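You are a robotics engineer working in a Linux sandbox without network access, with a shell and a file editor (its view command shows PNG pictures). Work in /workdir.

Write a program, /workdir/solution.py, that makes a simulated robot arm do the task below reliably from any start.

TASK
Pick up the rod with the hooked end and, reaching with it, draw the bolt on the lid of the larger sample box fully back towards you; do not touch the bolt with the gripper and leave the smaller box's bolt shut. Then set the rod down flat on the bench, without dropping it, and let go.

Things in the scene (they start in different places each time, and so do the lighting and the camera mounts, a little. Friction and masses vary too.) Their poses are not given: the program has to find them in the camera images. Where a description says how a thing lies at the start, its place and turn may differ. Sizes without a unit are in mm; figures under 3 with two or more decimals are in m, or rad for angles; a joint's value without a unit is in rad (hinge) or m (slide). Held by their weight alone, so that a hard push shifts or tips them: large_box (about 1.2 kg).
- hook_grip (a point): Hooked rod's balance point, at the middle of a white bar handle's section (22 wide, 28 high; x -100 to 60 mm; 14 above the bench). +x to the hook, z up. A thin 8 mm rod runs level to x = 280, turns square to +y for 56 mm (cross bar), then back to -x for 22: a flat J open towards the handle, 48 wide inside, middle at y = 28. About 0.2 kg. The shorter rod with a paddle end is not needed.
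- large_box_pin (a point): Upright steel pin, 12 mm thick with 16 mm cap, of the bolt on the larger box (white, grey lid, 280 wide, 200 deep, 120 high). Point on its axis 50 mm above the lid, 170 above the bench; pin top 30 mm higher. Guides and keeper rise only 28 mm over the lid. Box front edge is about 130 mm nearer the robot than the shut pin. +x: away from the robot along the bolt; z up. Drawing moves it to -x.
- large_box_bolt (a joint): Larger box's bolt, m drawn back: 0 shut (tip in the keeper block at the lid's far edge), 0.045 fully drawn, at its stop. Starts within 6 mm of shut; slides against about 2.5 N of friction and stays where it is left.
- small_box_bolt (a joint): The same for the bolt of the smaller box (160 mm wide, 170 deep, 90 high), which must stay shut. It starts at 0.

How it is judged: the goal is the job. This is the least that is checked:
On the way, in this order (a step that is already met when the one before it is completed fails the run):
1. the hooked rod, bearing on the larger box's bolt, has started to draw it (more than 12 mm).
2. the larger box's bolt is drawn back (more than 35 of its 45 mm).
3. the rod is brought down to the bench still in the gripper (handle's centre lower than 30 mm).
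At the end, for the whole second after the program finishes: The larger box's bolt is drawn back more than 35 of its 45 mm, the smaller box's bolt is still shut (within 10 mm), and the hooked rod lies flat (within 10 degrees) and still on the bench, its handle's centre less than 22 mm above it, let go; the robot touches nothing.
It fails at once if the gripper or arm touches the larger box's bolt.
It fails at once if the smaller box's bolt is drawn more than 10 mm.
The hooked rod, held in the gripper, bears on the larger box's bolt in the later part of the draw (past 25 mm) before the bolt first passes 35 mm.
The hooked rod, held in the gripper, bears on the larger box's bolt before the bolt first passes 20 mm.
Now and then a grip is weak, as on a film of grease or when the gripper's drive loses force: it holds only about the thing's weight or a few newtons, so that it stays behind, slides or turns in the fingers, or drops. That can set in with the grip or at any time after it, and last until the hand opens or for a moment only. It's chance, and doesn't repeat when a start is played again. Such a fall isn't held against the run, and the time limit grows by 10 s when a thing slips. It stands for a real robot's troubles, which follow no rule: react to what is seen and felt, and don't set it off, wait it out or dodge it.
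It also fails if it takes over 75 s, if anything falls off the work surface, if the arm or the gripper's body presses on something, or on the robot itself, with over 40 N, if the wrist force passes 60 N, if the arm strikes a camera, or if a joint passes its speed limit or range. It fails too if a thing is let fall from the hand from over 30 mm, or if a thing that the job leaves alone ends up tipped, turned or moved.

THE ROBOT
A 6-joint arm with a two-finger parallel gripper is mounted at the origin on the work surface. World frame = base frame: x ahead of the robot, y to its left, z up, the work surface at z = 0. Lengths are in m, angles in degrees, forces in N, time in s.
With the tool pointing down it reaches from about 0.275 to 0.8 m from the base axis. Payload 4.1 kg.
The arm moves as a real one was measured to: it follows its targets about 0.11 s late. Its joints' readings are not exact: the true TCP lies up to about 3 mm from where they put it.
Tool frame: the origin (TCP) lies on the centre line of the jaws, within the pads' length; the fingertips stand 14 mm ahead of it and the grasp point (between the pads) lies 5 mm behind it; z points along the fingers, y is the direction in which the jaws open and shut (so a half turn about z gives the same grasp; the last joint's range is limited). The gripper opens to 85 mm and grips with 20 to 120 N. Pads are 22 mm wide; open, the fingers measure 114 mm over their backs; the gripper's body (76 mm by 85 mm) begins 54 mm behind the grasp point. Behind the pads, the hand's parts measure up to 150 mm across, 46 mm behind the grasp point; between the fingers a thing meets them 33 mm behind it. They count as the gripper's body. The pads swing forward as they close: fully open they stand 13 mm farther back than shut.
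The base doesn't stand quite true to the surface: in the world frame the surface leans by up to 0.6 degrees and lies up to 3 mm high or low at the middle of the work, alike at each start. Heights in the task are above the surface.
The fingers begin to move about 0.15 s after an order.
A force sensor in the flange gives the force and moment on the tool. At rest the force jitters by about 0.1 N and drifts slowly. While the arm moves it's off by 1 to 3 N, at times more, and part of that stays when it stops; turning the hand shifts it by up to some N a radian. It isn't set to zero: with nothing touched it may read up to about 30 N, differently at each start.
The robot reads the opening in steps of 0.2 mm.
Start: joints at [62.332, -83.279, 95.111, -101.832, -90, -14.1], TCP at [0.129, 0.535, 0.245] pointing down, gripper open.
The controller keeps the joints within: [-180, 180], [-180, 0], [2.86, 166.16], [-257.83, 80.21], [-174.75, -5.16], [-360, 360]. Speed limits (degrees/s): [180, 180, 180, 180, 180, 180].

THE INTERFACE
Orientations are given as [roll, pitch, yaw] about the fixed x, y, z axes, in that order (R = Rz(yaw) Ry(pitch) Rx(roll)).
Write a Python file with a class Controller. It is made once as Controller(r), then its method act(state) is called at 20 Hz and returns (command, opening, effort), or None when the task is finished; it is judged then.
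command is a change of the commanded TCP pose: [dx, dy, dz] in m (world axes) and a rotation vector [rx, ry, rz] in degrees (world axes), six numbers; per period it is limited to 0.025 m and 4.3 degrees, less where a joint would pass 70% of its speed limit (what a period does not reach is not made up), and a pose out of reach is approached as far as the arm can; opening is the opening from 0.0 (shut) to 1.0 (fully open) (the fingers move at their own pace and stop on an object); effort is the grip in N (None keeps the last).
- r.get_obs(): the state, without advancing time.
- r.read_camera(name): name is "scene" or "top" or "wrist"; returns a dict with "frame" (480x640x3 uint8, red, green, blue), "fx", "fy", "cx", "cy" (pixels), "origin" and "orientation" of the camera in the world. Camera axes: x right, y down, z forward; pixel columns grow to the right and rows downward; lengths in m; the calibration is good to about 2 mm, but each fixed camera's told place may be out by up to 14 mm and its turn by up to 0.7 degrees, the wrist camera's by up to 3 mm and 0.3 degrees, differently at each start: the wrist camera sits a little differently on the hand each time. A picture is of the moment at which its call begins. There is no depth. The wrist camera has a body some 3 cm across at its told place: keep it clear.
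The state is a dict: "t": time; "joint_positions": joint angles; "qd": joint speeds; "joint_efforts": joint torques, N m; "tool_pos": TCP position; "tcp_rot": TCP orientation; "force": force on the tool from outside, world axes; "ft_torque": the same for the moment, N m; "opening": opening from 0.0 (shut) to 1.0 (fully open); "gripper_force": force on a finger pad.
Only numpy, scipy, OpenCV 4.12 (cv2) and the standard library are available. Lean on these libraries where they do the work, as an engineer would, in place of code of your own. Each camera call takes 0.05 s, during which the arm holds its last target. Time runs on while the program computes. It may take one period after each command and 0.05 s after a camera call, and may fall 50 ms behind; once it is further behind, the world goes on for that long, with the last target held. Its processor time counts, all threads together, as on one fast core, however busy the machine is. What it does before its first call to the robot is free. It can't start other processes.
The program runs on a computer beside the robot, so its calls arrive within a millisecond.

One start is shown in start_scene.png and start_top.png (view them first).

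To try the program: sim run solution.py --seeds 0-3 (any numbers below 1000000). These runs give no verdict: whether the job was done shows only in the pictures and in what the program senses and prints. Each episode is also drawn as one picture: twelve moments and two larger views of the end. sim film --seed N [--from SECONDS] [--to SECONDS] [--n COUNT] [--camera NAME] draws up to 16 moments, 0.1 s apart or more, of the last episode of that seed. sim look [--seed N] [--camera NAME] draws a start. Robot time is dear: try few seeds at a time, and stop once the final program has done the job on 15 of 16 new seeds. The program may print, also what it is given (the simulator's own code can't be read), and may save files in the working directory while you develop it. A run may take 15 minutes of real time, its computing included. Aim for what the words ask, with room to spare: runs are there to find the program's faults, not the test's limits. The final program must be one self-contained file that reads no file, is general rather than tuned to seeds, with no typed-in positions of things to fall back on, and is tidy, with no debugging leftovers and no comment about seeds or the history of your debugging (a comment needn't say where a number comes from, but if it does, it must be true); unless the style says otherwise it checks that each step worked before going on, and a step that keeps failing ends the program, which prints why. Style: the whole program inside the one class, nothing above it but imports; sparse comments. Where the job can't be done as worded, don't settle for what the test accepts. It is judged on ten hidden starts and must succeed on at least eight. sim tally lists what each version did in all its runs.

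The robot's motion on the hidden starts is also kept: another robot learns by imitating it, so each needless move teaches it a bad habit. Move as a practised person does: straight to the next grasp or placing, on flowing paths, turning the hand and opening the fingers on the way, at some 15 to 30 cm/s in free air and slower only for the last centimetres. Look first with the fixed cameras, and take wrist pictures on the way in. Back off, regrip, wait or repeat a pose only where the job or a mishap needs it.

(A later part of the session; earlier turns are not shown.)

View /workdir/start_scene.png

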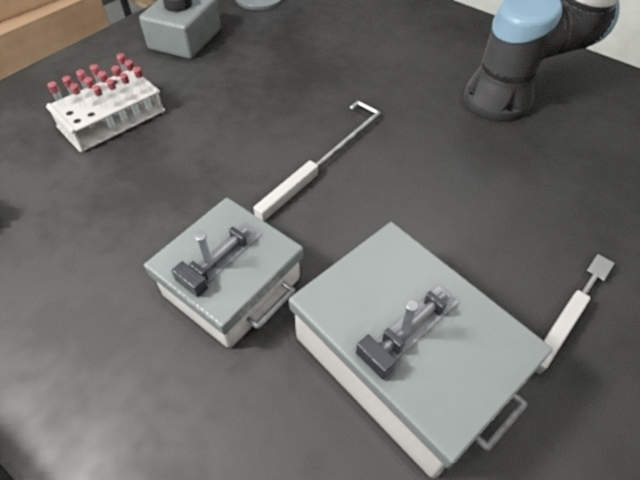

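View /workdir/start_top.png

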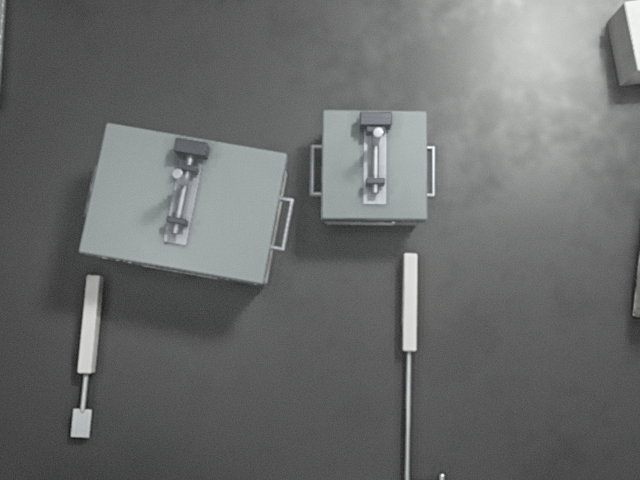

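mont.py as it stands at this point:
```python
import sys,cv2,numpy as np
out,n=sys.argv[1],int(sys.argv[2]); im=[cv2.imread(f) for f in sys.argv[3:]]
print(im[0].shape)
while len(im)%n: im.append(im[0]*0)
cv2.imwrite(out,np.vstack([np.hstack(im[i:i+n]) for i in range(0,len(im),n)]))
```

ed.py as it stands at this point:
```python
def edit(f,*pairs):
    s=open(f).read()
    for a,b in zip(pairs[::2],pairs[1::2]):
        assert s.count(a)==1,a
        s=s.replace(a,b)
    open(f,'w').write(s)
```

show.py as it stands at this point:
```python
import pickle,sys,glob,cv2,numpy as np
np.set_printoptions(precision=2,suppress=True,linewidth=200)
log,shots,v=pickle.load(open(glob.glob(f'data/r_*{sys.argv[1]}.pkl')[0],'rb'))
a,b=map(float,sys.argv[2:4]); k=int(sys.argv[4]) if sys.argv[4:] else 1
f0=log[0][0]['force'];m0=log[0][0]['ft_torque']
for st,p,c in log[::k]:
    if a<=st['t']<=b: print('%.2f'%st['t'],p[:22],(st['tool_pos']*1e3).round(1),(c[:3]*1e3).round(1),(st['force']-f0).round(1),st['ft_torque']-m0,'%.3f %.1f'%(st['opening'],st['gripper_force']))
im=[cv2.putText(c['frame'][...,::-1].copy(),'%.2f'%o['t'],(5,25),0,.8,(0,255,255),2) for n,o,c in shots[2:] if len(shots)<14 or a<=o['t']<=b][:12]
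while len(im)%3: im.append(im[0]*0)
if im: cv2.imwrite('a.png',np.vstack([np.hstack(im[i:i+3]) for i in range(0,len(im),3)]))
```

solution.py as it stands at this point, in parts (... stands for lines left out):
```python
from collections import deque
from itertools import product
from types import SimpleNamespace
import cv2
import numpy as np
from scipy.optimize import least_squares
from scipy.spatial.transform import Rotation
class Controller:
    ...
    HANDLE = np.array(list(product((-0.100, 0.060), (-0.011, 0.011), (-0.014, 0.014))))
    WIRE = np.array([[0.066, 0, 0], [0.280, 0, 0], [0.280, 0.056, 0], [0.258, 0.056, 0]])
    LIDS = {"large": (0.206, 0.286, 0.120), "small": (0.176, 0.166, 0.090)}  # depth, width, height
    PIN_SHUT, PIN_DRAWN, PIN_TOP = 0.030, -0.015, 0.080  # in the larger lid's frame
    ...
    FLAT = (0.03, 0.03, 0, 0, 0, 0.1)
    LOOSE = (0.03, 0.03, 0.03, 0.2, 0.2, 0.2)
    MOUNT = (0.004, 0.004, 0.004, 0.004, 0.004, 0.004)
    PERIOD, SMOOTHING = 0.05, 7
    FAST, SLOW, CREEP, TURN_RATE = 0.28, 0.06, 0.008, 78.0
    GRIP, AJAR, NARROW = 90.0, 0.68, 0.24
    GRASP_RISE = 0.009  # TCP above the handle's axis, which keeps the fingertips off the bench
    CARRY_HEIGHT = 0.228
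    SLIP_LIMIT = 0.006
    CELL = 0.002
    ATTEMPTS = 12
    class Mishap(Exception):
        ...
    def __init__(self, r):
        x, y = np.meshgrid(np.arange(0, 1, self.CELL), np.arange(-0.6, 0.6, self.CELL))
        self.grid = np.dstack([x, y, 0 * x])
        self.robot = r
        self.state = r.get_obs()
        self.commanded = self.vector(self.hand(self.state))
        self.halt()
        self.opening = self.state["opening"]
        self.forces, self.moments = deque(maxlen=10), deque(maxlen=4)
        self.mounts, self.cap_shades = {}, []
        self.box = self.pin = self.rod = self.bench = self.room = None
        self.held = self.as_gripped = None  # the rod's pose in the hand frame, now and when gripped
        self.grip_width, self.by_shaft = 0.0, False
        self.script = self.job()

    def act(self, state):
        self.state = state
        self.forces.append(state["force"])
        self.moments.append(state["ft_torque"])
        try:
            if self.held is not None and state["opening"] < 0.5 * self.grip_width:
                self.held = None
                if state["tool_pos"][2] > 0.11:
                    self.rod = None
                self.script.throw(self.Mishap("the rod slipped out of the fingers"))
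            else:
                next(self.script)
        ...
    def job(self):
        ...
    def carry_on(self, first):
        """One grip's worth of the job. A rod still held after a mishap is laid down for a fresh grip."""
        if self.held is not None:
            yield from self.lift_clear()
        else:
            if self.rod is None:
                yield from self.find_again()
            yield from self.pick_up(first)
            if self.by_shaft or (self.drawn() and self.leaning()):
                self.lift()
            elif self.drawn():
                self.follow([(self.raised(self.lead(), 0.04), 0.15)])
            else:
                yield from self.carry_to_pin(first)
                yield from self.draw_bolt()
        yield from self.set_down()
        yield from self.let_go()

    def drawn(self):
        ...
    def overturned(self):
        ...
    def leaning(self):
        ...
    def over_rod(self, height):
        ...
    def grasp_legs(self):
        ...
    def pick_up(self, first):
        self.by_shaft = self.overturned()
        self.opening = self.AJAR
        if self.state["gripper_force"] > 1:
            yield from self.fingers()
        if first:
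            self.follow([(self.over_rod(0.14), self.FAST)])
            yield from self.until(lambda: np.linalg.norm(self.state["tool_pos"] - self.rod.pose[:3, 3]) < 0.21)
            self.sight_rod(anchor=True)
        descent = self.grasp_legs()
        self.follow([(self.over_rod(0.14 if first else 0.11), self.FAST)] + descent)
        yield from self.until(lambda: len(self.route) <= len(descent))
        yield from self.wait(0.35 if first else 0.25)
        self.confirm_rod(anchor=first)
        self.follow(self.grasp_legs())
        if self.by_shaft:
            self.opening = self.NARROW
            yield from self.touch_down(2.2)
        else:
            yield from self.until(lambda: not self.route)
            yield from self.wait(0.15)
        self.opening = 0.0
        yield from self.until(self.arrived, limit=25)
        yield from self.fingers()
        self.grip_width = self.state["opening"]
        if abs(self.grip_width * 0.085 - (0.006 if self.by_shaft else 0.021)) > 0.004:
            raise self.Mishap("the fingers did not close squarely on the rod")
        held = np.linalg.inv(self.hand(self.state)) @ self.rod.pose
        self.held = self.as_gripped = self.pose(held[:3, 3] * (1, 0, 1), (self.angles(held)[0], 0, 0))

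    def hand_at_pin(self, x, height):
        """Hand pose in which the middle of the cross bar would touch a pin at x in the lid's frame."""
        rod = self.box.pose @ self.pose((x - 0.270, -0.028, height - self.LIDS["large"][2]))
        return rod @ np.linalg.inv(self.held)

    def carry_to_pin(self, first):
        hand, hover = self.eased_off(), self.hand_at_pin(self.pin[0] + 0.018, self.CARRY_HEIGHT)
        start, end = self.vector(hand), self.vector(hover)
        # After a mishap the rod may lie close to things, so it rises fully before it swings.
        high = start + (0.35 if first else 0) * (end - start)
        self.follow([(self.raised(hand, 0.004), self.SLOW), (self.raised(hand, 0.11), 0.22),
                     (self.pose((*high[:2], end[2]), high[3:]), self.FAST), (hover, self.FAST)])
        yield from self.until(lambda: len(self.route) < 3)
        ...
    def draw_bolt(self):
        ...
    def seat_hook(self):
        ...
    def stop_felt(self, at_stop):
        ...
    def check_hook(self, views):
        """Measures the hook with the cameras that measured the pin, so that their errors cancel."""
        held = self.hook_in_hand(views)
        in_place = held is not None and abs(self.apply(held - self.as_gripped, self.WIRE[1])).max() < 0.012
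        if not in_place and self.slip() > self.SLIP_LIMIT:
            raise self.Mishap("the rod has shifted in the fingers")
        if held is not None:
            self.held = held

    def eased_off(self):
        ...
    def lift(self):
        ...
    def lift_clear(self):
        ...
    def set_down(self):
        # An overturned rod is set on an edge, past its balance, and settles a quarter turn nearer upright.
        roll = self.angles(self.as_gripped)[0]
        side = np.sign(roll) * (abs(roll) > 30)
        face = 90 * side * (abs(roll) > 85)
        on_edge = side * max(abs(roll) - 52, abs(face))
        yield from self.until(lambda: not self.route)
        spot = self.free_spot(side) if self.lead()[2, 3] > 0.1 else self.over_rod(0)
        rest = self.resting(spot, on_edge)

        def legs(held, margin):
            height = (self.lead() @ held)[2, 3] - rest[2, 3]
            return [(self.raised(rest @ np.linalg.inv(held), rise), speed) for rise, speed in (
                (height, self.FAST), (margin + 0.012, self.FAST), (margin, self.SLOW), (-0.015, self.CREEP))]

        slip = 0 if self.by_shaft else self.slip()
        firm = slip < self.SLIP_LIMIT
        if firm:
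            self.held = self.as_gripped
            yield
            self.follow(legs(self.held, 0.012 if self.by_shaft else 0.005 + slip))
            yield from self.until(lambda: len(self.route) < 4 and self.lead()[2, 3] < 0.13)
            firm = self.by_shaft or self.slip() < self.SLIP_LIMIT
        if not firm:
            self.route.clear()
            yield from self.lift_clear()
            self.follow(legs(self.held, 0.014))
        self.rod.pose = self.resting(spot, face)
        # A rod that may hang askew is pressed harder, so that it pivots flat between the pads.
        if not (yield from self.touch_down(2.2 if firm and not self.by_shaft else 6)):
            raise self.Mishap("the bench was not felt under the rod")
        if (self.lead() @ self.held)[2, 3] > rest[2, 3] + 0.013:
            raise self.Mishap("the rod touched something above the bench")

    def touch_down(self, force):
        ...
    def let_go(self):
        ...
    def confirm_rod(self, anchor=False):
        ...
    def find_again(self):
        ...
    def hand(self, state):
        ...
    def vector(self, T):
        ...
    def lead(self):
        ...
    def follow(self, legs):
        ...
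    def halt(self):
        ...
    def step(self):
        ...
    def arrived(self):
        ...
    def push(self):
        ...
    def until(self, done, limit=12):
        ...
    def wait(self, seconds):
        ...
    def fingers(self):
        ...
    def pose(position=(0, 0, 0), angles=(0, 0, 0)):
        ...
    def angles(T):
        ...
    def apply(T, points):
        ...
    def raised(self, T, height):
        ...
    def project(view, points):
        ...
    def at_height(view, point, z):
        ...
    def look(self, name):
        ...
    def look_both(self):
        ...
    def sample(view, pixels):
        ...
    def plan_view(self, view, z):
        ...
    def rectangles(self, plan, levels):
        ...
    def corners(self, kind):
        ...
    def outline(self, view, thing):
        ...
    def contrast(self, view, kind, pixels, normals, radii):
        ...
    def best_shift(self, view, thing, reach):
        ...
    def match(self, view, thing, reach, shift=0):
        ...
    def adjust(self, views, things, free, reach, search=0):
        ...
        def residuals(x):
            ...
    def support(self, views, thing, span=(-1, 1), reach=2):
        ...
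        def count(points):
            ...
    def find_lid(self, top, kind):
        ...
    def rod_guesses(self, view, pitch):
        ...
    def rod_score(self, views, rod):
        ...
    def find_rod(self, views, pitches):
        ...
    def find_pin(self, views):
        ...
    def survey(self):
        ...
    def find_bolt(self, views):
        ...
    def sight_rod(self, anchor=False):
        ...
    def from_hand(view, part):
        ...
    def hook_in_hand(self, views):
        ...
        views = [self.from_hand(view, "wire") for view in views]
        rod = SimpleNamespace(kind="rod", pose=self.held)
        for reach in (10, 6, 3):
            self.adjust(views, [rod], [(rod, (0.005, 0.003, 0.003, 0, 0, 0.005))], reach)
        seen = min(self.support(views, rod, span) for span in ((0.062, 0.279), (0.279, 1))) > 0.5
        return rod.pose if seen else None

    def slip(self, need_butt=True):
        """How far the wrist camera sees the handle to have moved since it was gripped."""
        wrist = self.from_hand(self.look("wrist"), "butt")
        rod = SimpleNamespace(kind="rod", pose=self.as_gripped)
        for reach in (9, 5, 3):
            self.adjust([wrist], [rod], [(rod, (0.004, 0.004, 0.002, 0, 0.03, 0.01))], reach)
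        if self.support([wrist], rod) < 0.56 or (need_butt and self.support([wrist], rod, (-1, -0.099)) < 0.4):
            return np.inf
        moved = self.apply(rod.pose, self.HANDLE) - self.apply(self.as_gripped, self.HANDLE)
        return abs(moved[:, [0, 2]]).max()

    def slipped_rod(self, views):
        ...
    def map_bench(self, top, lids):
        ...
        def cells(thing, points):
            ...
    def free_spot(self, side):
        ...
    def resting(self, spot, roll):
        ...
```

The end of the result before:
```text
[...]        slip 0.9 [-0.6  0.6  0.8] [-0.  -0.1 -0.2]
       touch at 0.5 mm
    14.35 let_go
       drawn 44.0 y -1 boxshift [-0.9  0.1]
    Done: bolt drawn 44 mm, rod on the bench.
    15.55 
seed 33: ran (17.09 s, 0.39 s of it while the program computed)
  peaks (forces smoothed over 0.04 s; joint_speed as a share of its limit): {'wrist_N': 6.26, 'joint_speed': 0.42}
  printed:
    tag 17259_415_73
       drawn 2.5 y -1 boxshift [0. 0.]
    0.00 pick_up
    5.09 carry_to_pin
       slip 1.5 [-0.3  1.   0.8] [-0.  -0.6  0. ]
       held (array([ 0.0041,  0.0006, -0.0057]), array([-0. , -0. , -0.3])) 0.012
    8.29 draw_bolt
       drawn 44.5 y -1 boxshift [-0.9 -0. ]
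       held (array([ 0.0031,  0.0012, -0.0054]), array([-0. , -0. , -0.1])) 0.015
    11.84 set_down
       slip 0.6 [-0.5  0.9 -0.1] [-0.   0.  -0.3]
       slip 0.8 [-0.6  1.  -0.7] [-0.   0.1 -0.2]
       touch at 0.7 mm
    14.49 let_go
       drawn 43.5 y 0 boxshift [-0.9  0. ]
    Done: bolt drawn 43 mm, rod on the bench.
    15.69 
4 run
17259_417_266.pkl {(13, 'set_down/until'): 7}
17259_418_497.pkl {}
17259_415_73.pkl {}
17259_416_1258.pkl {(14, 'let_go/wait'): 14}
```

```bash
cd /workdir; cat > ends.py <<'E'
import sys,glob,cv2,numpy as np
im=[cv2.imread(sorted(glob.glob(f'pics/film_*_{s}.png'))[-1])[675:,600:] for s in range(int(sys.argv[1]),int(sys.argv[2])+1)]
while len(im)%3: im.append(im[0]*0)
cv2.imwrite('a.png',np.vstack([np.hstack(im[i:i+3]) for i in range(0,len(im),3)]))
E
sim run solution.py --seeds 100-107 | grep -v 'drawn, pic'; python3 ends.py 100 107
```

View /workdir/a.png

```text
seed 100: ran (17.52 s, 0.32 s of it while the program computed)
  peaks (forces smoothed over 0.04 s; joint_speed as a share of its limit): {'wrist_N': 5.9, 'joint_speed': 0.46}
  printed:
    Done: bolt drawn 43 mm, rod on the bench.
seed 101: ran (17.96 s, 0.36 s of it while the program computed)
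  peaks (forces smoothed over 0.04 s; joint_speed as a share of its limit): {'wrist_N': 7.17, 'joint_speed': 0.42}
  printed:
    Done: bolt drawn 45 mm, rod on the bench.
seed 102: ran (17.21 s, 0.36 s of it while the program computed)
  peaks (forces smoothed over 0.04 s; joint_speed as a share of its limit): {'wrist_N': 7.41, 'joint_speed': 0.33}
  printed:
    Done: bolt drawn 42 mm, rod on the bench.
seed 103: ran (19.59 s, 0.39 s of it while the program computed)
  peaks (forces smoothed over 0.04 s; joint_speed as a share of its limit): {'wrist_N': 12.3, 'joint_speed': 0.42}
  printed:
    At 5.5 s: the rod slipped out of the fingers.
    Done: bolt drawn 45 mm, rod on the bench.
seed 104: ran (16.94 s, 0.39 s of it while the program computed)
  peaks (forces smoothed over 0.04 s; joint_speed as a share of its limit): {'wrist_N': 6.99, 'joint_speed': 0.4}
  printed:
    Done: bolt drawn 45 mm, rod on the bench.
seed 105: ran (16.88 s, 0.28 s of it while the program computed)
  peaks (forces smoothed over 0.04 s; joint_speed as a share of its limit): {'wrist_N': 7.18, 'joint_speed': 0.36}
  printed:
    Done: bolt drawn 44 mm, rod on the bench.
seed 106: ran (21.92 s, 1.07 s of it while the program computed)
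  peaks (forces smoothed over 0.04 s; joint_speed as a share of its limit): {'wrist_N': 10.35, 'joint_speed': 0.43}
  printed:
    Done: bolt drawn 44 mm, rod on the bench.
seed 107: ran (17.58 s, 0.38 s of it while the program computed)
  peaks (forces smoothed over 0.04 s; joint_speed as a share of its limit): {'wrist_N': 6.85, 'joint_speed': 0.4}
  printed:
    Done: bolt drawn 45 mm, rod on the bench.
8 run
```

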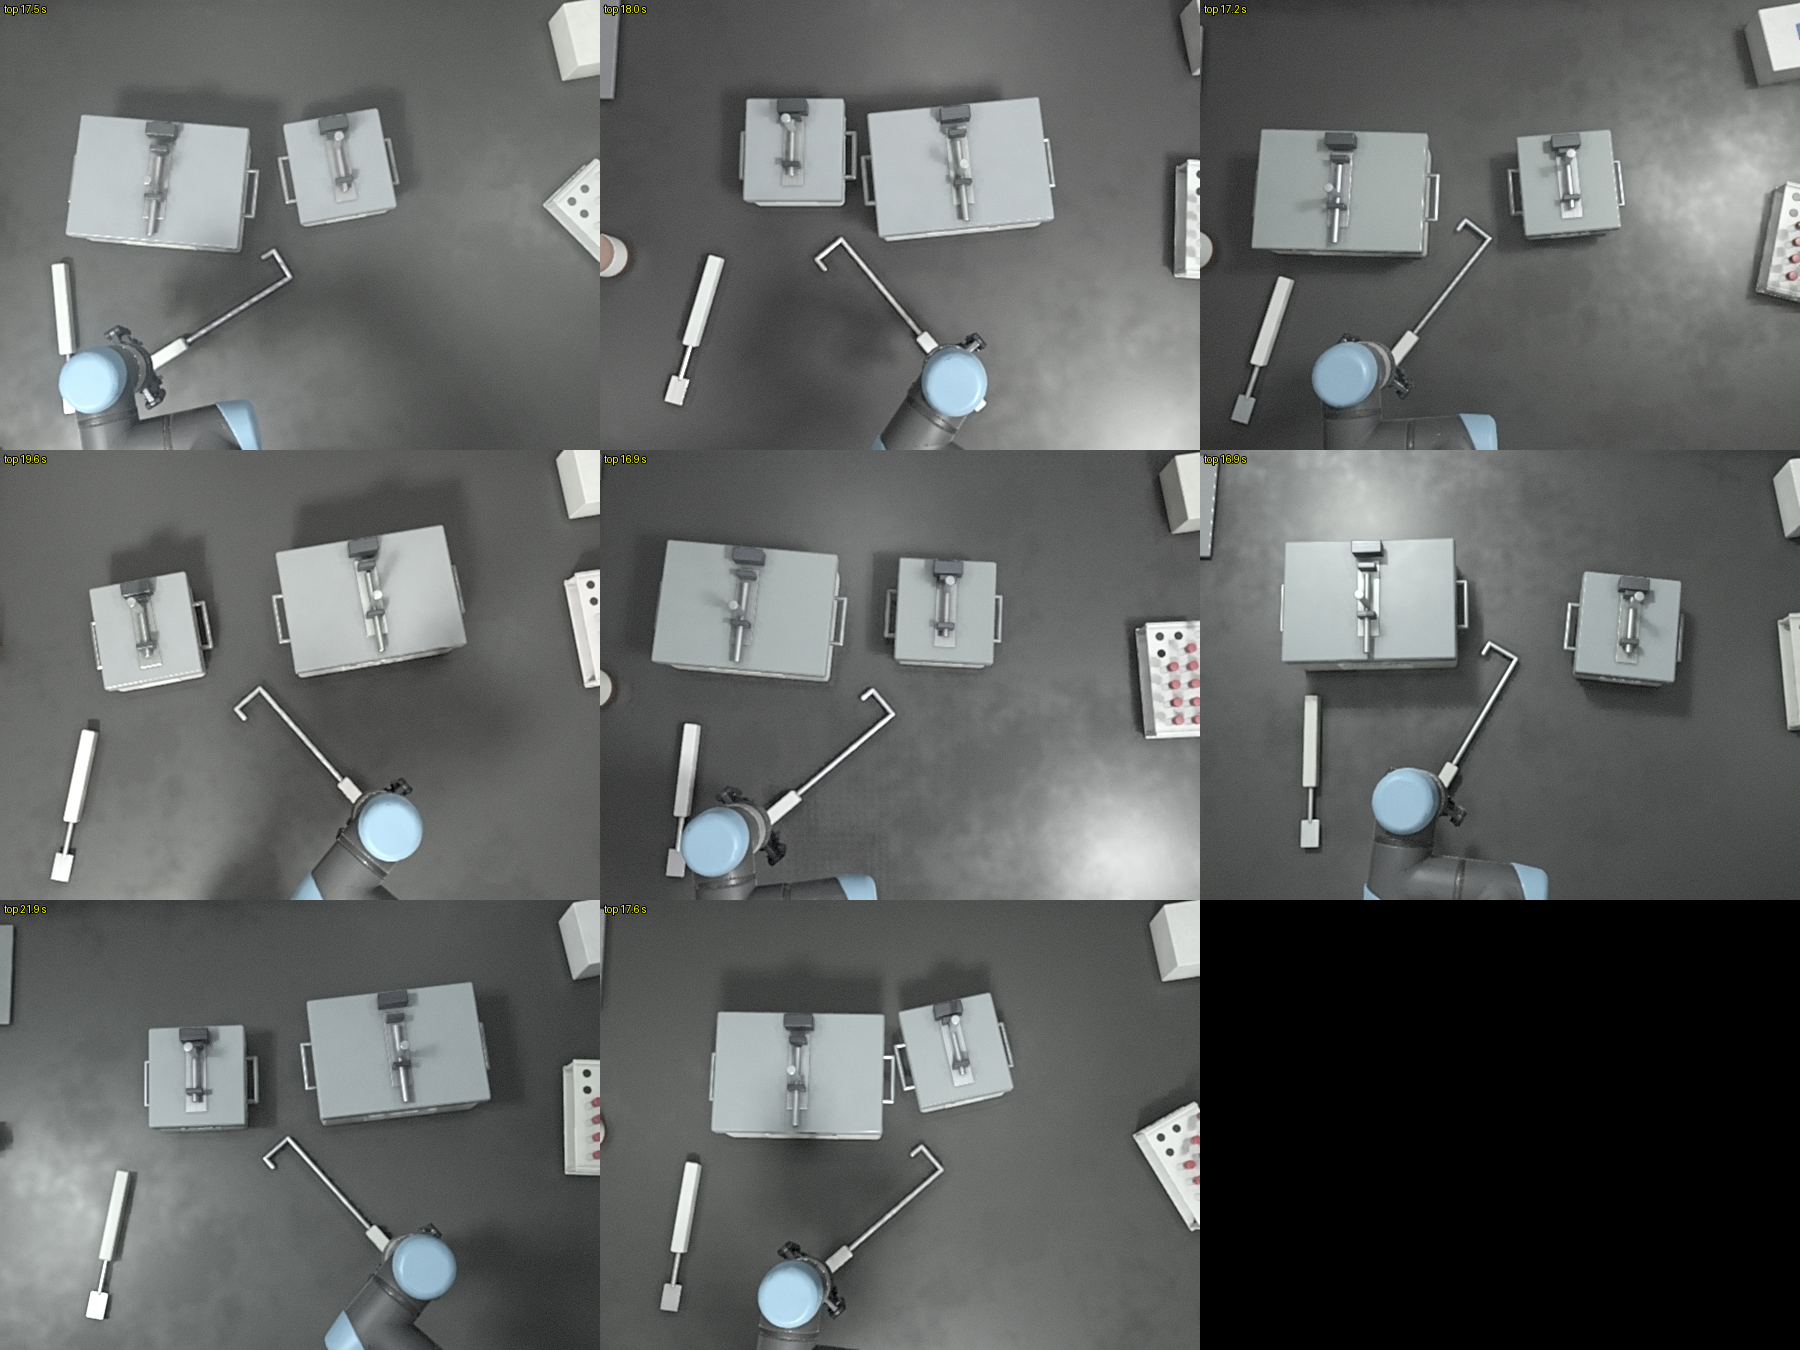

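```bash
cd /workdir; f=$(sim film --seed 106 --from 8 --to 20 --n 16 | grep -o '/workdir.*png'); g=$(sim film --seed 106 --from 8 --to 20 --n 16 --camera wrist| grep -o '/workdir.*png'); python3 mont.py b.png 2 $f $g
```

View /workdir/b.png

```text
(900, 1200, 3)
```

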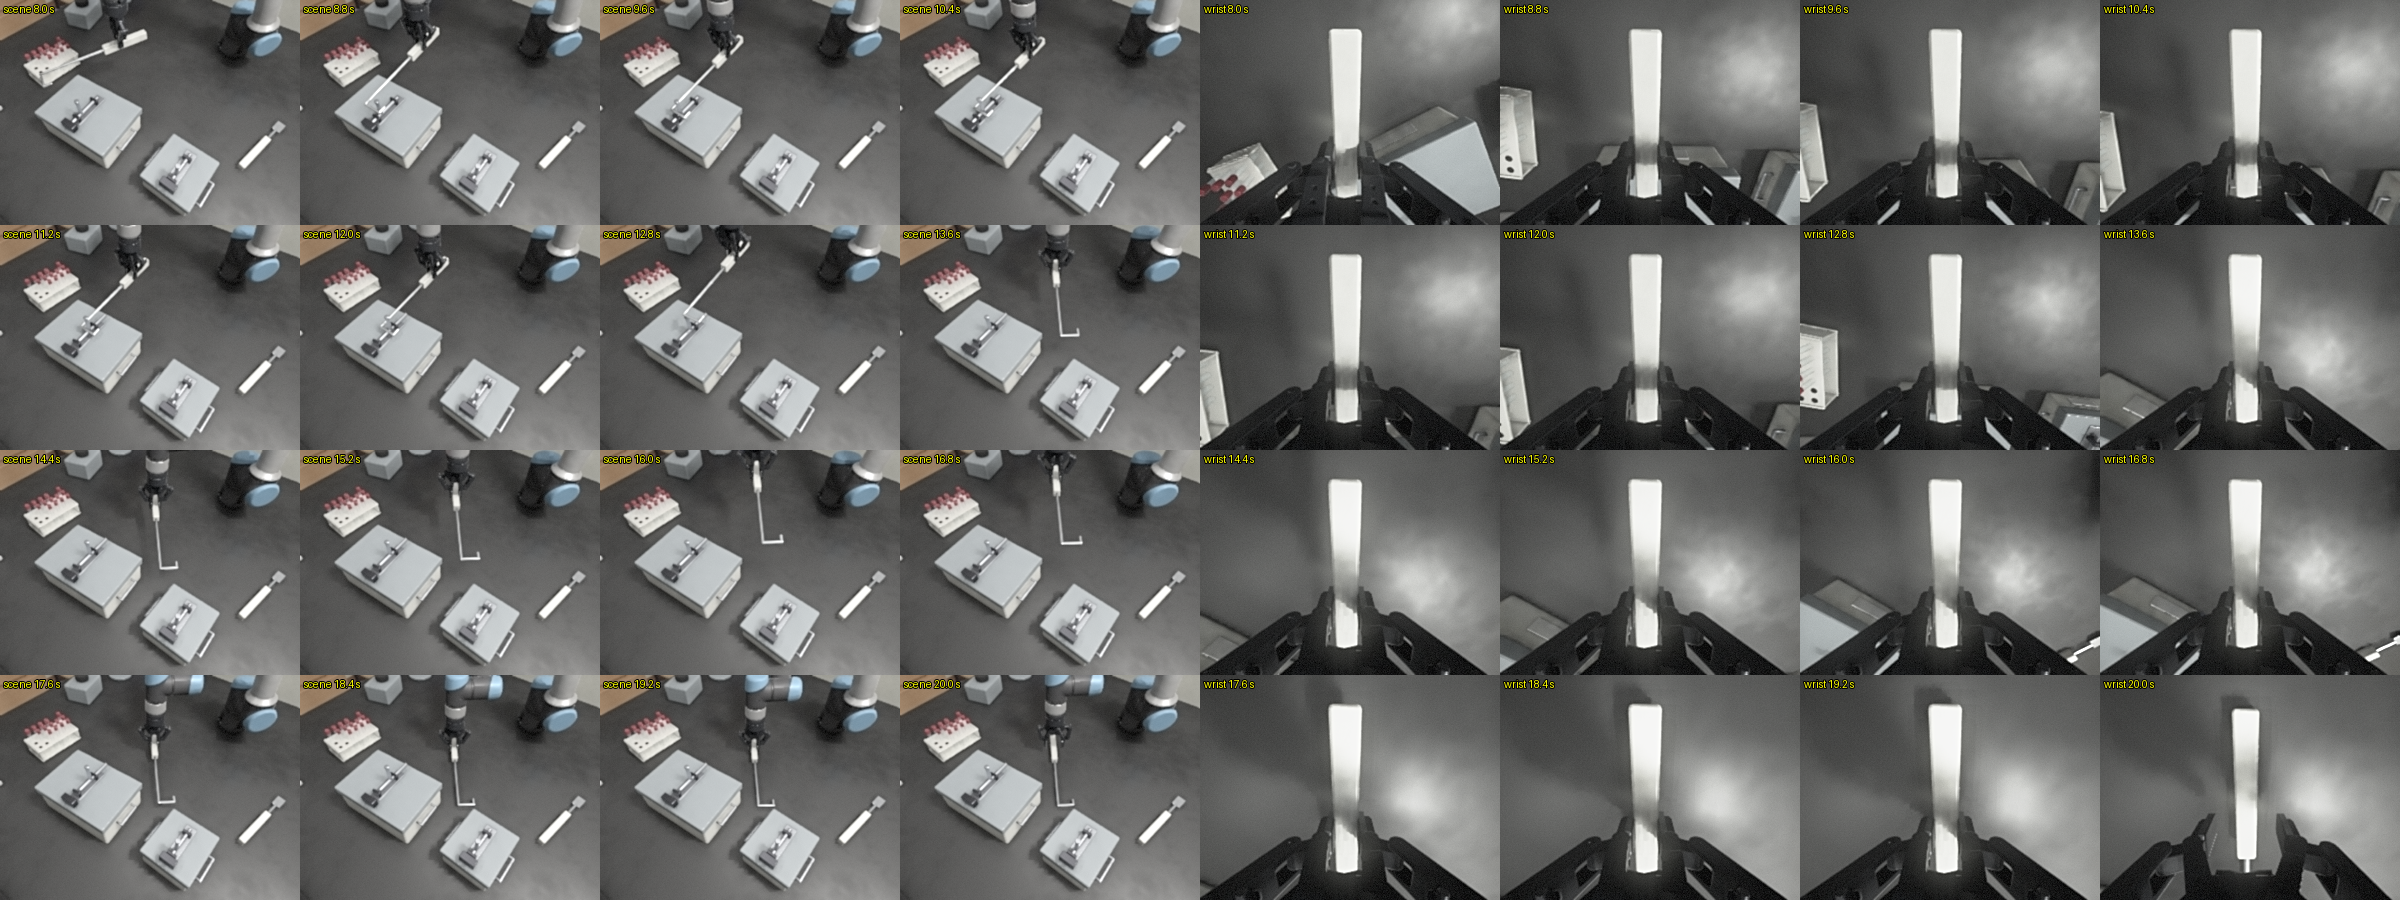

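```bash
cd /workdir; python3 - <<'E'
from ed import edit
edit('solution.py','rod) < 0.56 or','rod) < 0.42 or',
'''        in_place = held is not None and abs(self.apply(held - self.as_gripped, self.WIRE[1])).max() < 0.012
        if not in_place and''','''        if not self.in_place(held) and''',
'''    def slip(self''','''    def in_place(self, held):
        return held is not None and abs(self.apply(held - self.as_gripped, self.WIRE[1])).max() < 0.012

    def slip(self''',
'''            yield from self.lift_clear()
            self.follow(legs(self.held, 0.014))''','''            if not self.in_place(self.hook_in_hand((yield from self.look_both()))):
                print(f"At {self.state['t']:.1f} s: the rod has shifted on its way down.")
                yield from self.lift_clear()
            self.follow(legs(self.held, 0.015))''')
E
python3 -m pyflakes solution.py; sim run solution.py --seeds 106 | grep -v 'drawn, pic';  sim run solution.py --seeds 200-207 | grep -v 'drawn, pic'; python3 ends.py 200 207
```

View /workdir/a.png

```text
seed 106: ran (17.69 s, 0.34 s of it while the program computed)
  peaks (forces smoothed over 0.04 s; joint_speed as a share of its limit): {'wrist_N': 7.85, 'joint_speed': 0.43}
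  printed:
    Done: bolt drawn 44 mm, rod on the bench.
1 run
seed 200: ran (16.72 s, 0.38 s of it while the program computed)
  peaks (forces smoothed over 0.04 s; joint_speed as a share of its limit): {'wrist_N': 7.6, 'joint_speed': 0.43}
  printed:
    Done: bolt drawn 44 mm, rod on the bench.
seed 201: ran (17.06 s, 0.41 s of it while the program computed)
  peaks (forces smoothed over 0.04 s; joint_speed as a share of its limit): {'wrist_N': 7.68, 'joint_speed': 0.42}
  printed:
    Done: bolt drawn 45 mm, rod on the bench.
seed 202: ran (16.95 s, 0.35 s of it while the program computed)
  peaks (forces smoothed over 0.04 s; joint_speed as a share of its limit): {'wrist_N': 7.34, 'joint_speed': 0.44}
  printed:
    Done: bolt drawn 45 mm, rod on the bench.
seed 203: ran (16.58 s, 0.48 s of it while the program computed)
  peaks (forces smoothed over 0.04 s; joint_speed as a share of its limit): {'wrist_N': 6.25, 'joint_speed': 0.47}
  printed:
    Done: bolt drawn 43 mm, rod on the bench.
seed 204: ran (17.33 s, 0.38 s of it while the program computed)
  peaks (forces smoothed over 0.04 s; joint_speed as a share of its limit): {'wrist_N': 6.96, 'joint_speed': 0.45}
  printed:
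    Done: bolt drawn 44 mm, rod on the bench.
seed 205: ran (30.32 s, 1.32 s of it while the program computed)
  peaks (forces smoothed over 0.04 s; joint_speed as a share of its limit): {'wrist_N': 12.09, 'joint_speed': 0.43}
  printed:
    At 10.6 s: the bolt was not felt under the hook.
    At 13.3 s: the rod has shifted on its way down.
    Done: bolt drawn 43 mm, rod on the bench.
seed 206: ran (19.15 s, 0.35 s of it while the program computed)
  peaks (forces smoothed over 0.04 s; joint_speed as a share of its limit): {'wrist_N': 6.58, 'joint_speed': 0.36}
  printed:
    At 5.5 s: the rod slipped out of the fingers.
    Done: bolt drawn 44 mm, rod on the bench.
seed 207: ran (16.74 s, 0.34 s of it while the program computed)
  peaks (forces smoothed over 0.04 s; joint_speed as a share of its limit): {'wrist_N': 8.54, 'joint_speed': 0.39}
  printed:
    Done: bolt drawn 45 mm, rod on the bench.
8 run
```

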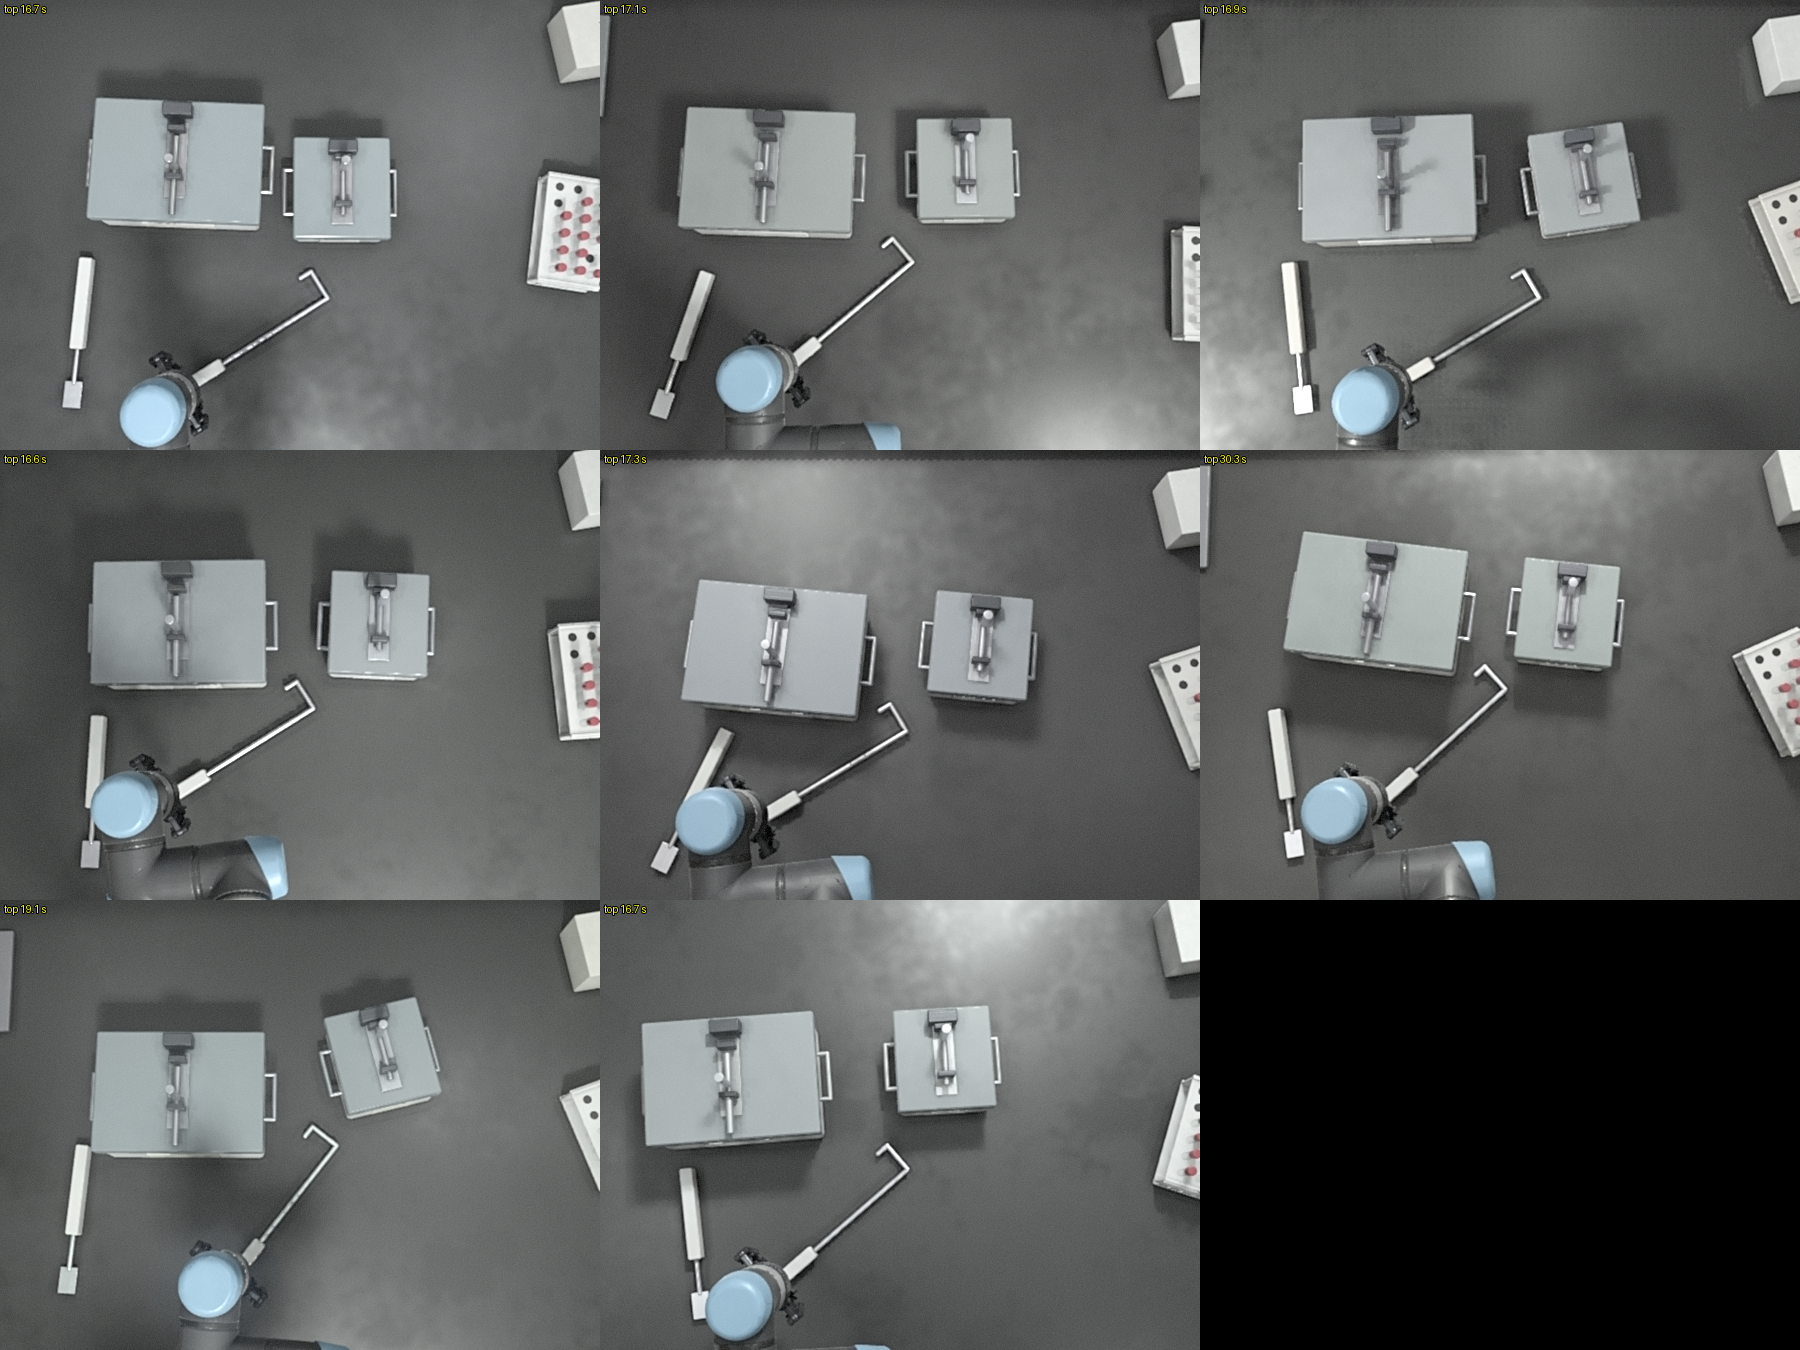

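```bash
cd /workdir; f=$(sim film --seed 205 --from 7.5 --to 18 --n 16 | grep -o '/workdir.*png'); g=$(sim film --seed 205 --from 7.5 --to 18 --n 16 --camera wrist| grep -o '/workdir.*png'); python3 mont.py b.png 2 $f $g; python3 mkdev.py; sim run dev.py --seeds 205 | grep -v sight; python3 show.py $(ls -t data | head -1 | sed 's/r_//;s/.pkl//') 9.1 10.5
```

View /workdir/b.png

```text
(900, 1200, 3)
seed 205: ran (22.58 s, 1.03 s of it while the program computed)
  peaks (forces smoothed over 0.04 s; joint_speed as a share of its limit): {'wrist_N': 15.63, 'joint_speed': 0.41}
  printed:
    tag 17907_452_693
       rod (array([  0.481,  -0.234,   0.   ,   2.945,  -0.453, 195.737]), 0.87)
       drawn 4.5 y -1 boxshift [0. 0.]
    0.00 pick_up
    5.05 carry_to_pin
       slip 1.3 [-0.3 -0.7 -0.8] [-0.  -0.3 -0. ]
       held (array([ 0.0036,  0.0009, -0.0051]), array([-0. ,  0. ,  0.9])) 0.016
    8.00 draw_bolt
       drawn 43.5 y -1 boxshift [-2.8  0.3]
       held (array([ 0.0049,  0.002 , -0.0011]), array([-0. ,  0. ,  0.8])) 0.016
    11.80 set_down
       slip inf [-0.3 -0.8 -4.6] [-0.  -2.9 -0.1]
       held (array([ 0.0047,  0.0022, -0.0012]), array([-0. ,  0. ,  0.6])) 0.012
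    At 14.1 s: the rod touched something above the bench.
    14.10 lift_clear
       drawn 43.5 y -1 boxshift [-2.8  0.2]
       slip inf [-0.1 -0.8 -3.4] [-0.  -1.9 -0. ]
       slipped [ 0.003   0.0009 -0.0113] [-0.1 -1.6  1.4]
       drawn 43.5 y -1 boxshift [-2.8  0.3]
       slip inf [-0.2 -0.7 -3.4] [-0.  -3.  -0.1]
       slipped [ 0.0031  0.0007 -0.0109] [-0.1 -2.6  1. ]
       slip inf [-0.2 -0.7 -3.4] [-0.  -3.  -0.1]
    16.66 set_down
       held (array([ 0.0034,  0.0009, -0.0107]), array([-0.1, -2.6,  1. ])) 0.012
       touch at 4.7 mm
    19.98 let_go
       drawn 43.5 y -1 boxshift [-2.8  0.3]
    Done: bolt drawn 43 mm, rod on the bench.
    21.18 
seed 205 drawn, picture: /workdir/pics/film_61_205.png
1 run
9.10 draw_bolt/seat_hook/to [504.9 192.4 161. ] [501.9 192.8 157.4] [-0.3  1.2 -1.9] [ 0.06  0.35 -0.12] 0.237 89.4
9.15 draw_bolt/seat_hook/to [503.8 192.5 159.8] [501.3 192.9 156.1] [-0.7  2.2 -2. ] [ 0.07  0.35 -0.11] 0.237 89.4
9.20 draw_bolt/seat_hook/to [503.  192.6 158.7] [500.7 193.  154.7] [ 2.   1.4 -1.4] [ 0.03 -0.47 -0.11] 0.237 89.4
9.25 draw_bolt/seat_hook/to [502.3 192.7 157.5] [500.2 193.1 153.3] [ 1.6  1.2 -0.9] [-0.05 -0.49 -0.18] 0.237 89.5
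9.30 draw_bolt/seat_hook/to [501.6 192.8 156.2] [499.8 193.2 151.8] [ 1.6  1.3 -1.6] [-0.04 -0.46 -0.18] 0.237 89.5
9.35 draw_bolt/seat_hook/to [501.  192.9 154.8] [499.3 193.2 150.4] [ 1.8  1.2 -1.5] [-0.05 -0.47 -0.19] 0.237 89.5
9.40 draw_bolt/seat_hook/to [500.5 193.  153.4] [498.9 193.3 149. ] [ 1.9  1.3 -1.2] [-0.04 -0.47 -0.2 ] 0.237 89.5
9.45 draw_bolt/seat_hook/to [500.  193.1 152. ] [498.4 193.4 147.6] [ 2.1  1.5 -1.5] [-0.05 -0.47 -0.19] 0.237 89.5
9.50 draw_bolt/seat_hook/to [499.5 193.1 150.5] [498.  193.4 146.1] [ 2.4  1.6 -1.8] [-0.05 -0.46 -0.19] 0.237 89.5
9.55 draw_bolt/seat_hook/to [499.1 193.2 149.1] [497.5 193.5 144.7] [ 2.2  1.6 -1.5] [-0.04 -0.47 -0.2 ] 0.237 89.5
9.60 draw_bolt/seat_hook/to [498.6 193.3 147.7] [497.  193.6 143.3] [ 1.9  1.8 -1.6] [-0.05 -0.47 -0.19] 0.237 89.5
9.65 draw_bolt/seat_hook/to [498.2 193.3 146.3] [496.6 193.6 141.8] [ 2.   1.2 -1.7] [-0.04 -0.56 -0.17] 0.237 89.5
9.70 draw_bolt/seat_hook/to [497.8 193.4 144.9] [496.1 193.7 140.4] [ 1.9  1.7 -0.6] [-0.04 -0.78 -0.16] 0.237 89.6
9.75 draw_bolt/until [497.4 193.5 143.6] [495.8 193.8 140.4] [2.3 1.2 0.3] [-0.05 -0.99 -0.15] 0.237 89.7
9.80 draw_bolt/until [497.1 193.6 142.3] [495.1 193.9 140.4] [2.2 0.7 0.6] [-0.07 -1.22 -0.16] 0.237 89.9
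9.85 draw_bolt/until [496.7 193.6 141.5] [494.  194.  140.4] [2.1 1.3 1.3] [-0.08 -1.37 -0.15] 0.237 89.9
9.90 draw_bolt/until [496.1 193.7 141. ] [492.6 194.2 140.4] [ 2.3  1.5 -1.8] [ 0.05 -0.51 -0.11] 0.237 89.2
9.95 draw_bolt/until [495.1 193.8 140.6] [490.8 194.5 140.4] [ 2.5  1.4 -2.2] [ 0.04 -0.43 -0.09] 0.242 70.0
10.00 draw_bolt/until [493.9 194.  140.4] [488.7 194.8 140.4] [ 1.   1.7 -1.6] [ 0.07  0.01 -0.1 ] 0.251 25.8
10.05 draw_bolt/until [492.4 194.2 140.2] [486.2 195.2 140.4] [ 2.4  1.6 -2.7] [-0.04 -0.51 -0.11] 0.237 64.9
10.10 draw_bolt/until [490.8 194.5 140.3] [483.8 195.6 140.4] [ 2.5  1.9 -2.1] [ 0.01 -0.52 -0.12] 0.231 93.2
10.15 draw_bolt/until [488.8 194.8 140.4] [481.3 196.  140.4] [ 2.7  2.1 -2.2] [ 0.02 -0.48 -0.12] 0.231 93.2
10.20 draw_bolt/until [486.5 195.1 140.4] [478.8 196.3 140.4] [ 3.1  1.6 -1.9] [ 0.02 -0.48 -0.1 ] 0.231 93.2
10.25 draw_bolt/until [484.1 195.5 140.4] [476.3 196.7 140.4] [ 3.1  1.3 -1.9] [ 0.01 -0.47 -0.12] 0.231 93.3
10.30 draw_bolt/until [481.7 195.9 140.4] [473.9 197.1 140.4] [ 2.4  1.6 -1.9] [ 0.01 -0.47 -0.13] 0.231 93.3
10.35 draw_bolt/until [479.2 196.2 140.4] [471.8 197.4 140.4] [ 2.6  2.  -2. ] [-0.   -0.46 -0.13] 0.231 93.3
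10.40 draw_bolt/until [476.8 196.6 140.4] [469.9 197.7 140.4] [ 2.2  1.6 -2.1] [ 0.   -0.45 -0.14] 0.231 93.3
10.45 draw_bolt/until [474.5 197.  140.4] [468.3 197.9 140.4] [ 2.1  1.5 -1.9] [ 0.   -0.43 -0.14] 0.231 93.3
10.50 draw_bolt/until [472.3 197.3 140.4] [467.  198.1 140.4] [ 2.7  1.8 -1.9] [ 0.01 -0.42 -0.13] 0.231 93.3
```

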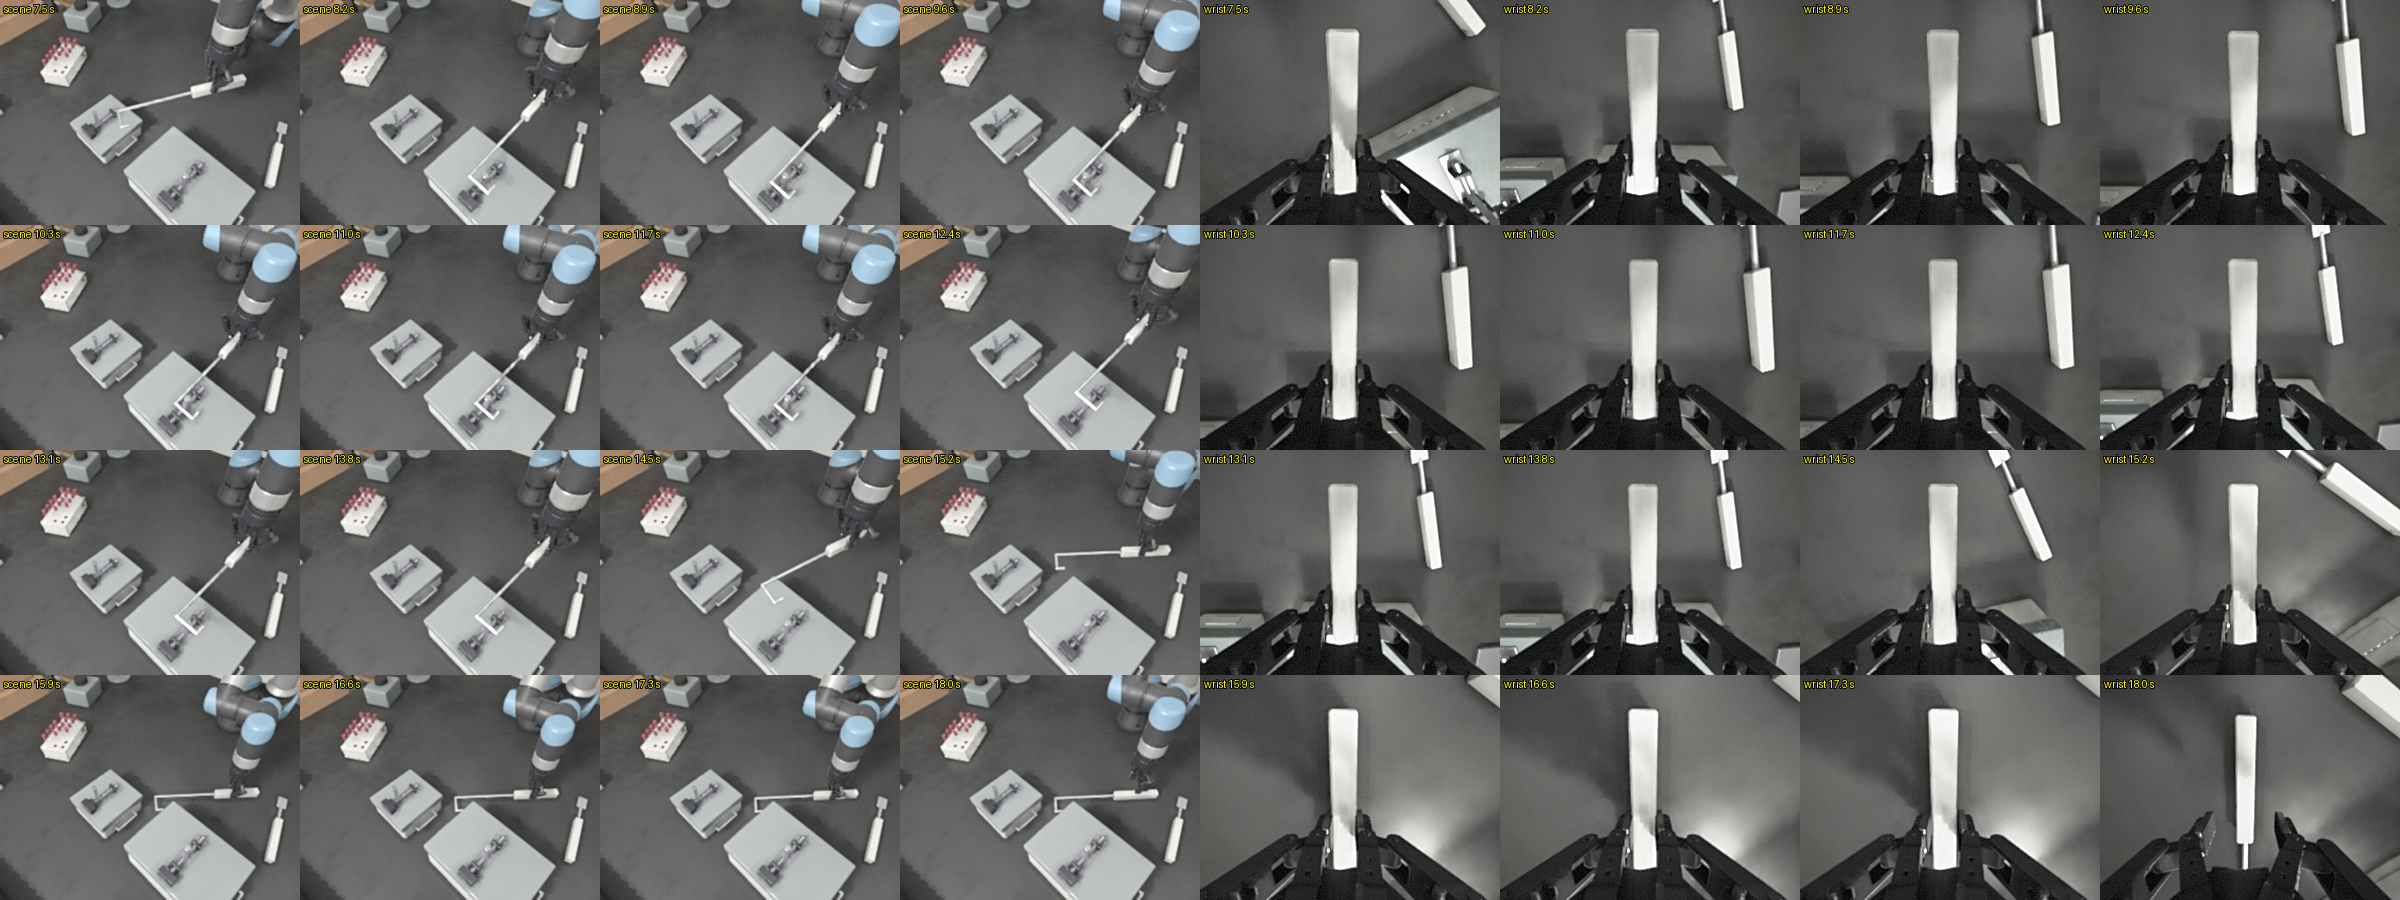

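```bash
cd /workdir; python3 - <<'E'
from ed import edit
s=open('solution.py').read()
a=s.index('        if firm:\n            self.held = self.as_gripped');b=s.index('        self.rod.pose = self.resting(spot, face)')
s=s[:a]+'''        if firm:
            self.held = self.as_gripped
            yield
            self.follow(legs(self.held, 0.012 if self.by_shaft else 0.005 + slip))
            yield from self.until(lambda: len(self.route) < 4 and self.lead()[2, 3] < 0.13)
            firm = self.by_shaft or self.slip() < self.SLIP_LIMIT
            if not firm:
                self.route.clear()
                yield from self.until(self.arrived)
                self.held = self.slipped_rod((yield from self.look_both()))
        else:
            yield from self.lift_clear()
        if not firm:
            print(f"At {self.state['t']:.1f} s: the rod may have shifted; lowering it with care.")
            self.follow(legs(self.held, 0.012))
'''+s[b:]
open('solution.py','w').write(s)
edit('solution.py','''    def in_place(self, held):
        return held is not None and abs(self.apply(held - self.as_gripped, self.WIRE[1])).max() < 0.012

''','','''        if not self.in_place(held) and''','''        in_place = held is not None and abs(self.apply(held - self.as_gripped, self.WIRE[1])).max() < 0.012
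        if not in_place and''')
E
python3 -m pyflakes solution.py; python3 mkdev.py; sim run dev.py --seeds 205 | grep -v sight; python3 show.py $(ls -t data | head -1 | sed 's/r_//;s/.pkl//') 9.5 10.3
```

```text
seed 205: ran (16.92 s, 0.37 s of it while the program computed)
  peaks (forces smoothed over 0.04 s; joint_speed as a share of its limit): {'wrist_N': 7.82, 'joint_speed': 0.41}
  printed:
    tag 18079_886_693
       rod (array([  0.481,  -0.234,   0.   ,   2.945,  -0.453, 195.737]), 0.87)
       drawn 4.5 y -1 boxshift [0. 0.]
    0.00 pick_up
    5.07 carry_to_pin
       slip 1.4 [-0.3 -0.7 -0.6] [-0.  -0.5  0. ]
       held (array([ 0.0036,  0.0009, -0.005 ]), array([-0.,  0.,  1.])) 0.016
    8.02 draw_bolt
       drawn 43.5 y -1 boxshift [-0.9  0.1]
       held (array([ 0.0036,  0.0022, -0.0042]), array([-0. ,  0. ,  0.9])) 0.012
    11.42 set_down
       slip 2.6 [-0.4 -0.8 -1.5] [-0.  -0.7  0. ]
       slip 1.1 [-0.3 -0.8 -0.9] [-0.   0.1 -0.2]
       touch at 1.5 mm
    14.32 let_go
       drawn 44.0 y -1 boxshift [-0.9  0.1]
    Done: bolt drawn 44 mm, rod on the bench.
    15.52 
seed 205 drawn, picture: /workdir/pics/film_62_205.png
1 run
9.52 draw_bolt/seat_hook/to [499.5 193.1 150.4] [497.9 193.4 146. ] [ 2.5  1.5 -1.8] [-0.05 -0.46 -0.19] 0.237 89.5
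9.57 draw_bolt/seat_hook/to [499.  193.2 149. ] [497.4 193.5 144.6] [ 2.1  1.6 -1.5] [-0.04 -0.47 -0.2 ] 0.237 89.5
9.62 draw_bolt/seat_hook/to [498.6 193.3 147.6] [497.  193.6 143.2] [ 1.6  1.6 -1.6] [-0.05 -0.47 -0.19] 0.237 89.5
9.67 draw_bolt/seat_hook/to [498.1 193.3 146.2] [496.5 193.6 141.8] [ 2.   1.5 -1.5] [-0.04 -0.57 -0.18] 0.237 89.5
9.72 draw_bolt/seat_hook/to [497.7 193.4 144.8] [496.1 193.7 140.3] [ 2.2  1.5 -0.2] [-0.04 -0.8  -0.16] 0.237 89.6
9.77 draw_bolt/seat_hook/to [497.4 193.5 143.5] [495.6 193.8 138.9] [2.  1.2 0.2] [-0.05 -1.   -0.16] 0.237 89.8
9.82 draw_bolt/until [497.  193.6 142.2] [495.3 193.8 138.9] [2.2 1.  0.9] [-0.07 -1.22 -0.16] 0.237 89.9
9.87 draw_bolt/until [496.7 193.6 140.9] [494.6 193.9 138.9] [2.2 1.3 1.7] [-0.09 -1.44 -0.16] 0.237 90.0
9.92 draw_bolt/until [496.3 193.7 140.1] [493.5 194.1 138.9] [1.8 1.1 2.2] [-0.09 -1.6  -0.16] 0.237 90.1
9.97 draw_bolt/until [495.9 193.8 139.7] [492.1 194.3 138.9] [2.4 1.5 2.5] [-0.09 -1.66 -0.16] 0.237 90.1
10.02 draw_bolt/until [495.1 193.9 139.6] [490.3 194.6 138.9] [2.6 1.5 2.7] [-0.09 -1.69 -0.16] 0.237 90.1
10.07 draw_bolt/until [494.1 194.  139.5] [488.2 194.9 138.9] [2.6 1.5 2.4] [-0.11 -1.71 -0.16] 0.237 90.1
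10.12 draw_bolt/until [492.7 194.3 139.5] [485.7 195.3 138.9] [2.2 1.7 2.5] [-0.11 -1.72 -0.17] 0.237 90.1
10.17 draw_bolt/until [491.  194.5 139.5] [483.3 195.6 138.9] [3.2 1.6 2.4] [-0.11 -1.72 -0.16] 0.237 90.1
10.22 draw_bolt/until [488.9 194.8 139.5] [480.8 196.  138.9] [3.3 1.4 2.5] [-0.1  -1.72 -0.14] 0.237 90.1
10.27 draw_bolt/until [486.6 195.2 139.5] [478.3 196.4 138.9] [2.8 1.  2.5] [-0.1  -1.71 -0.18] 0.237 90.1
```

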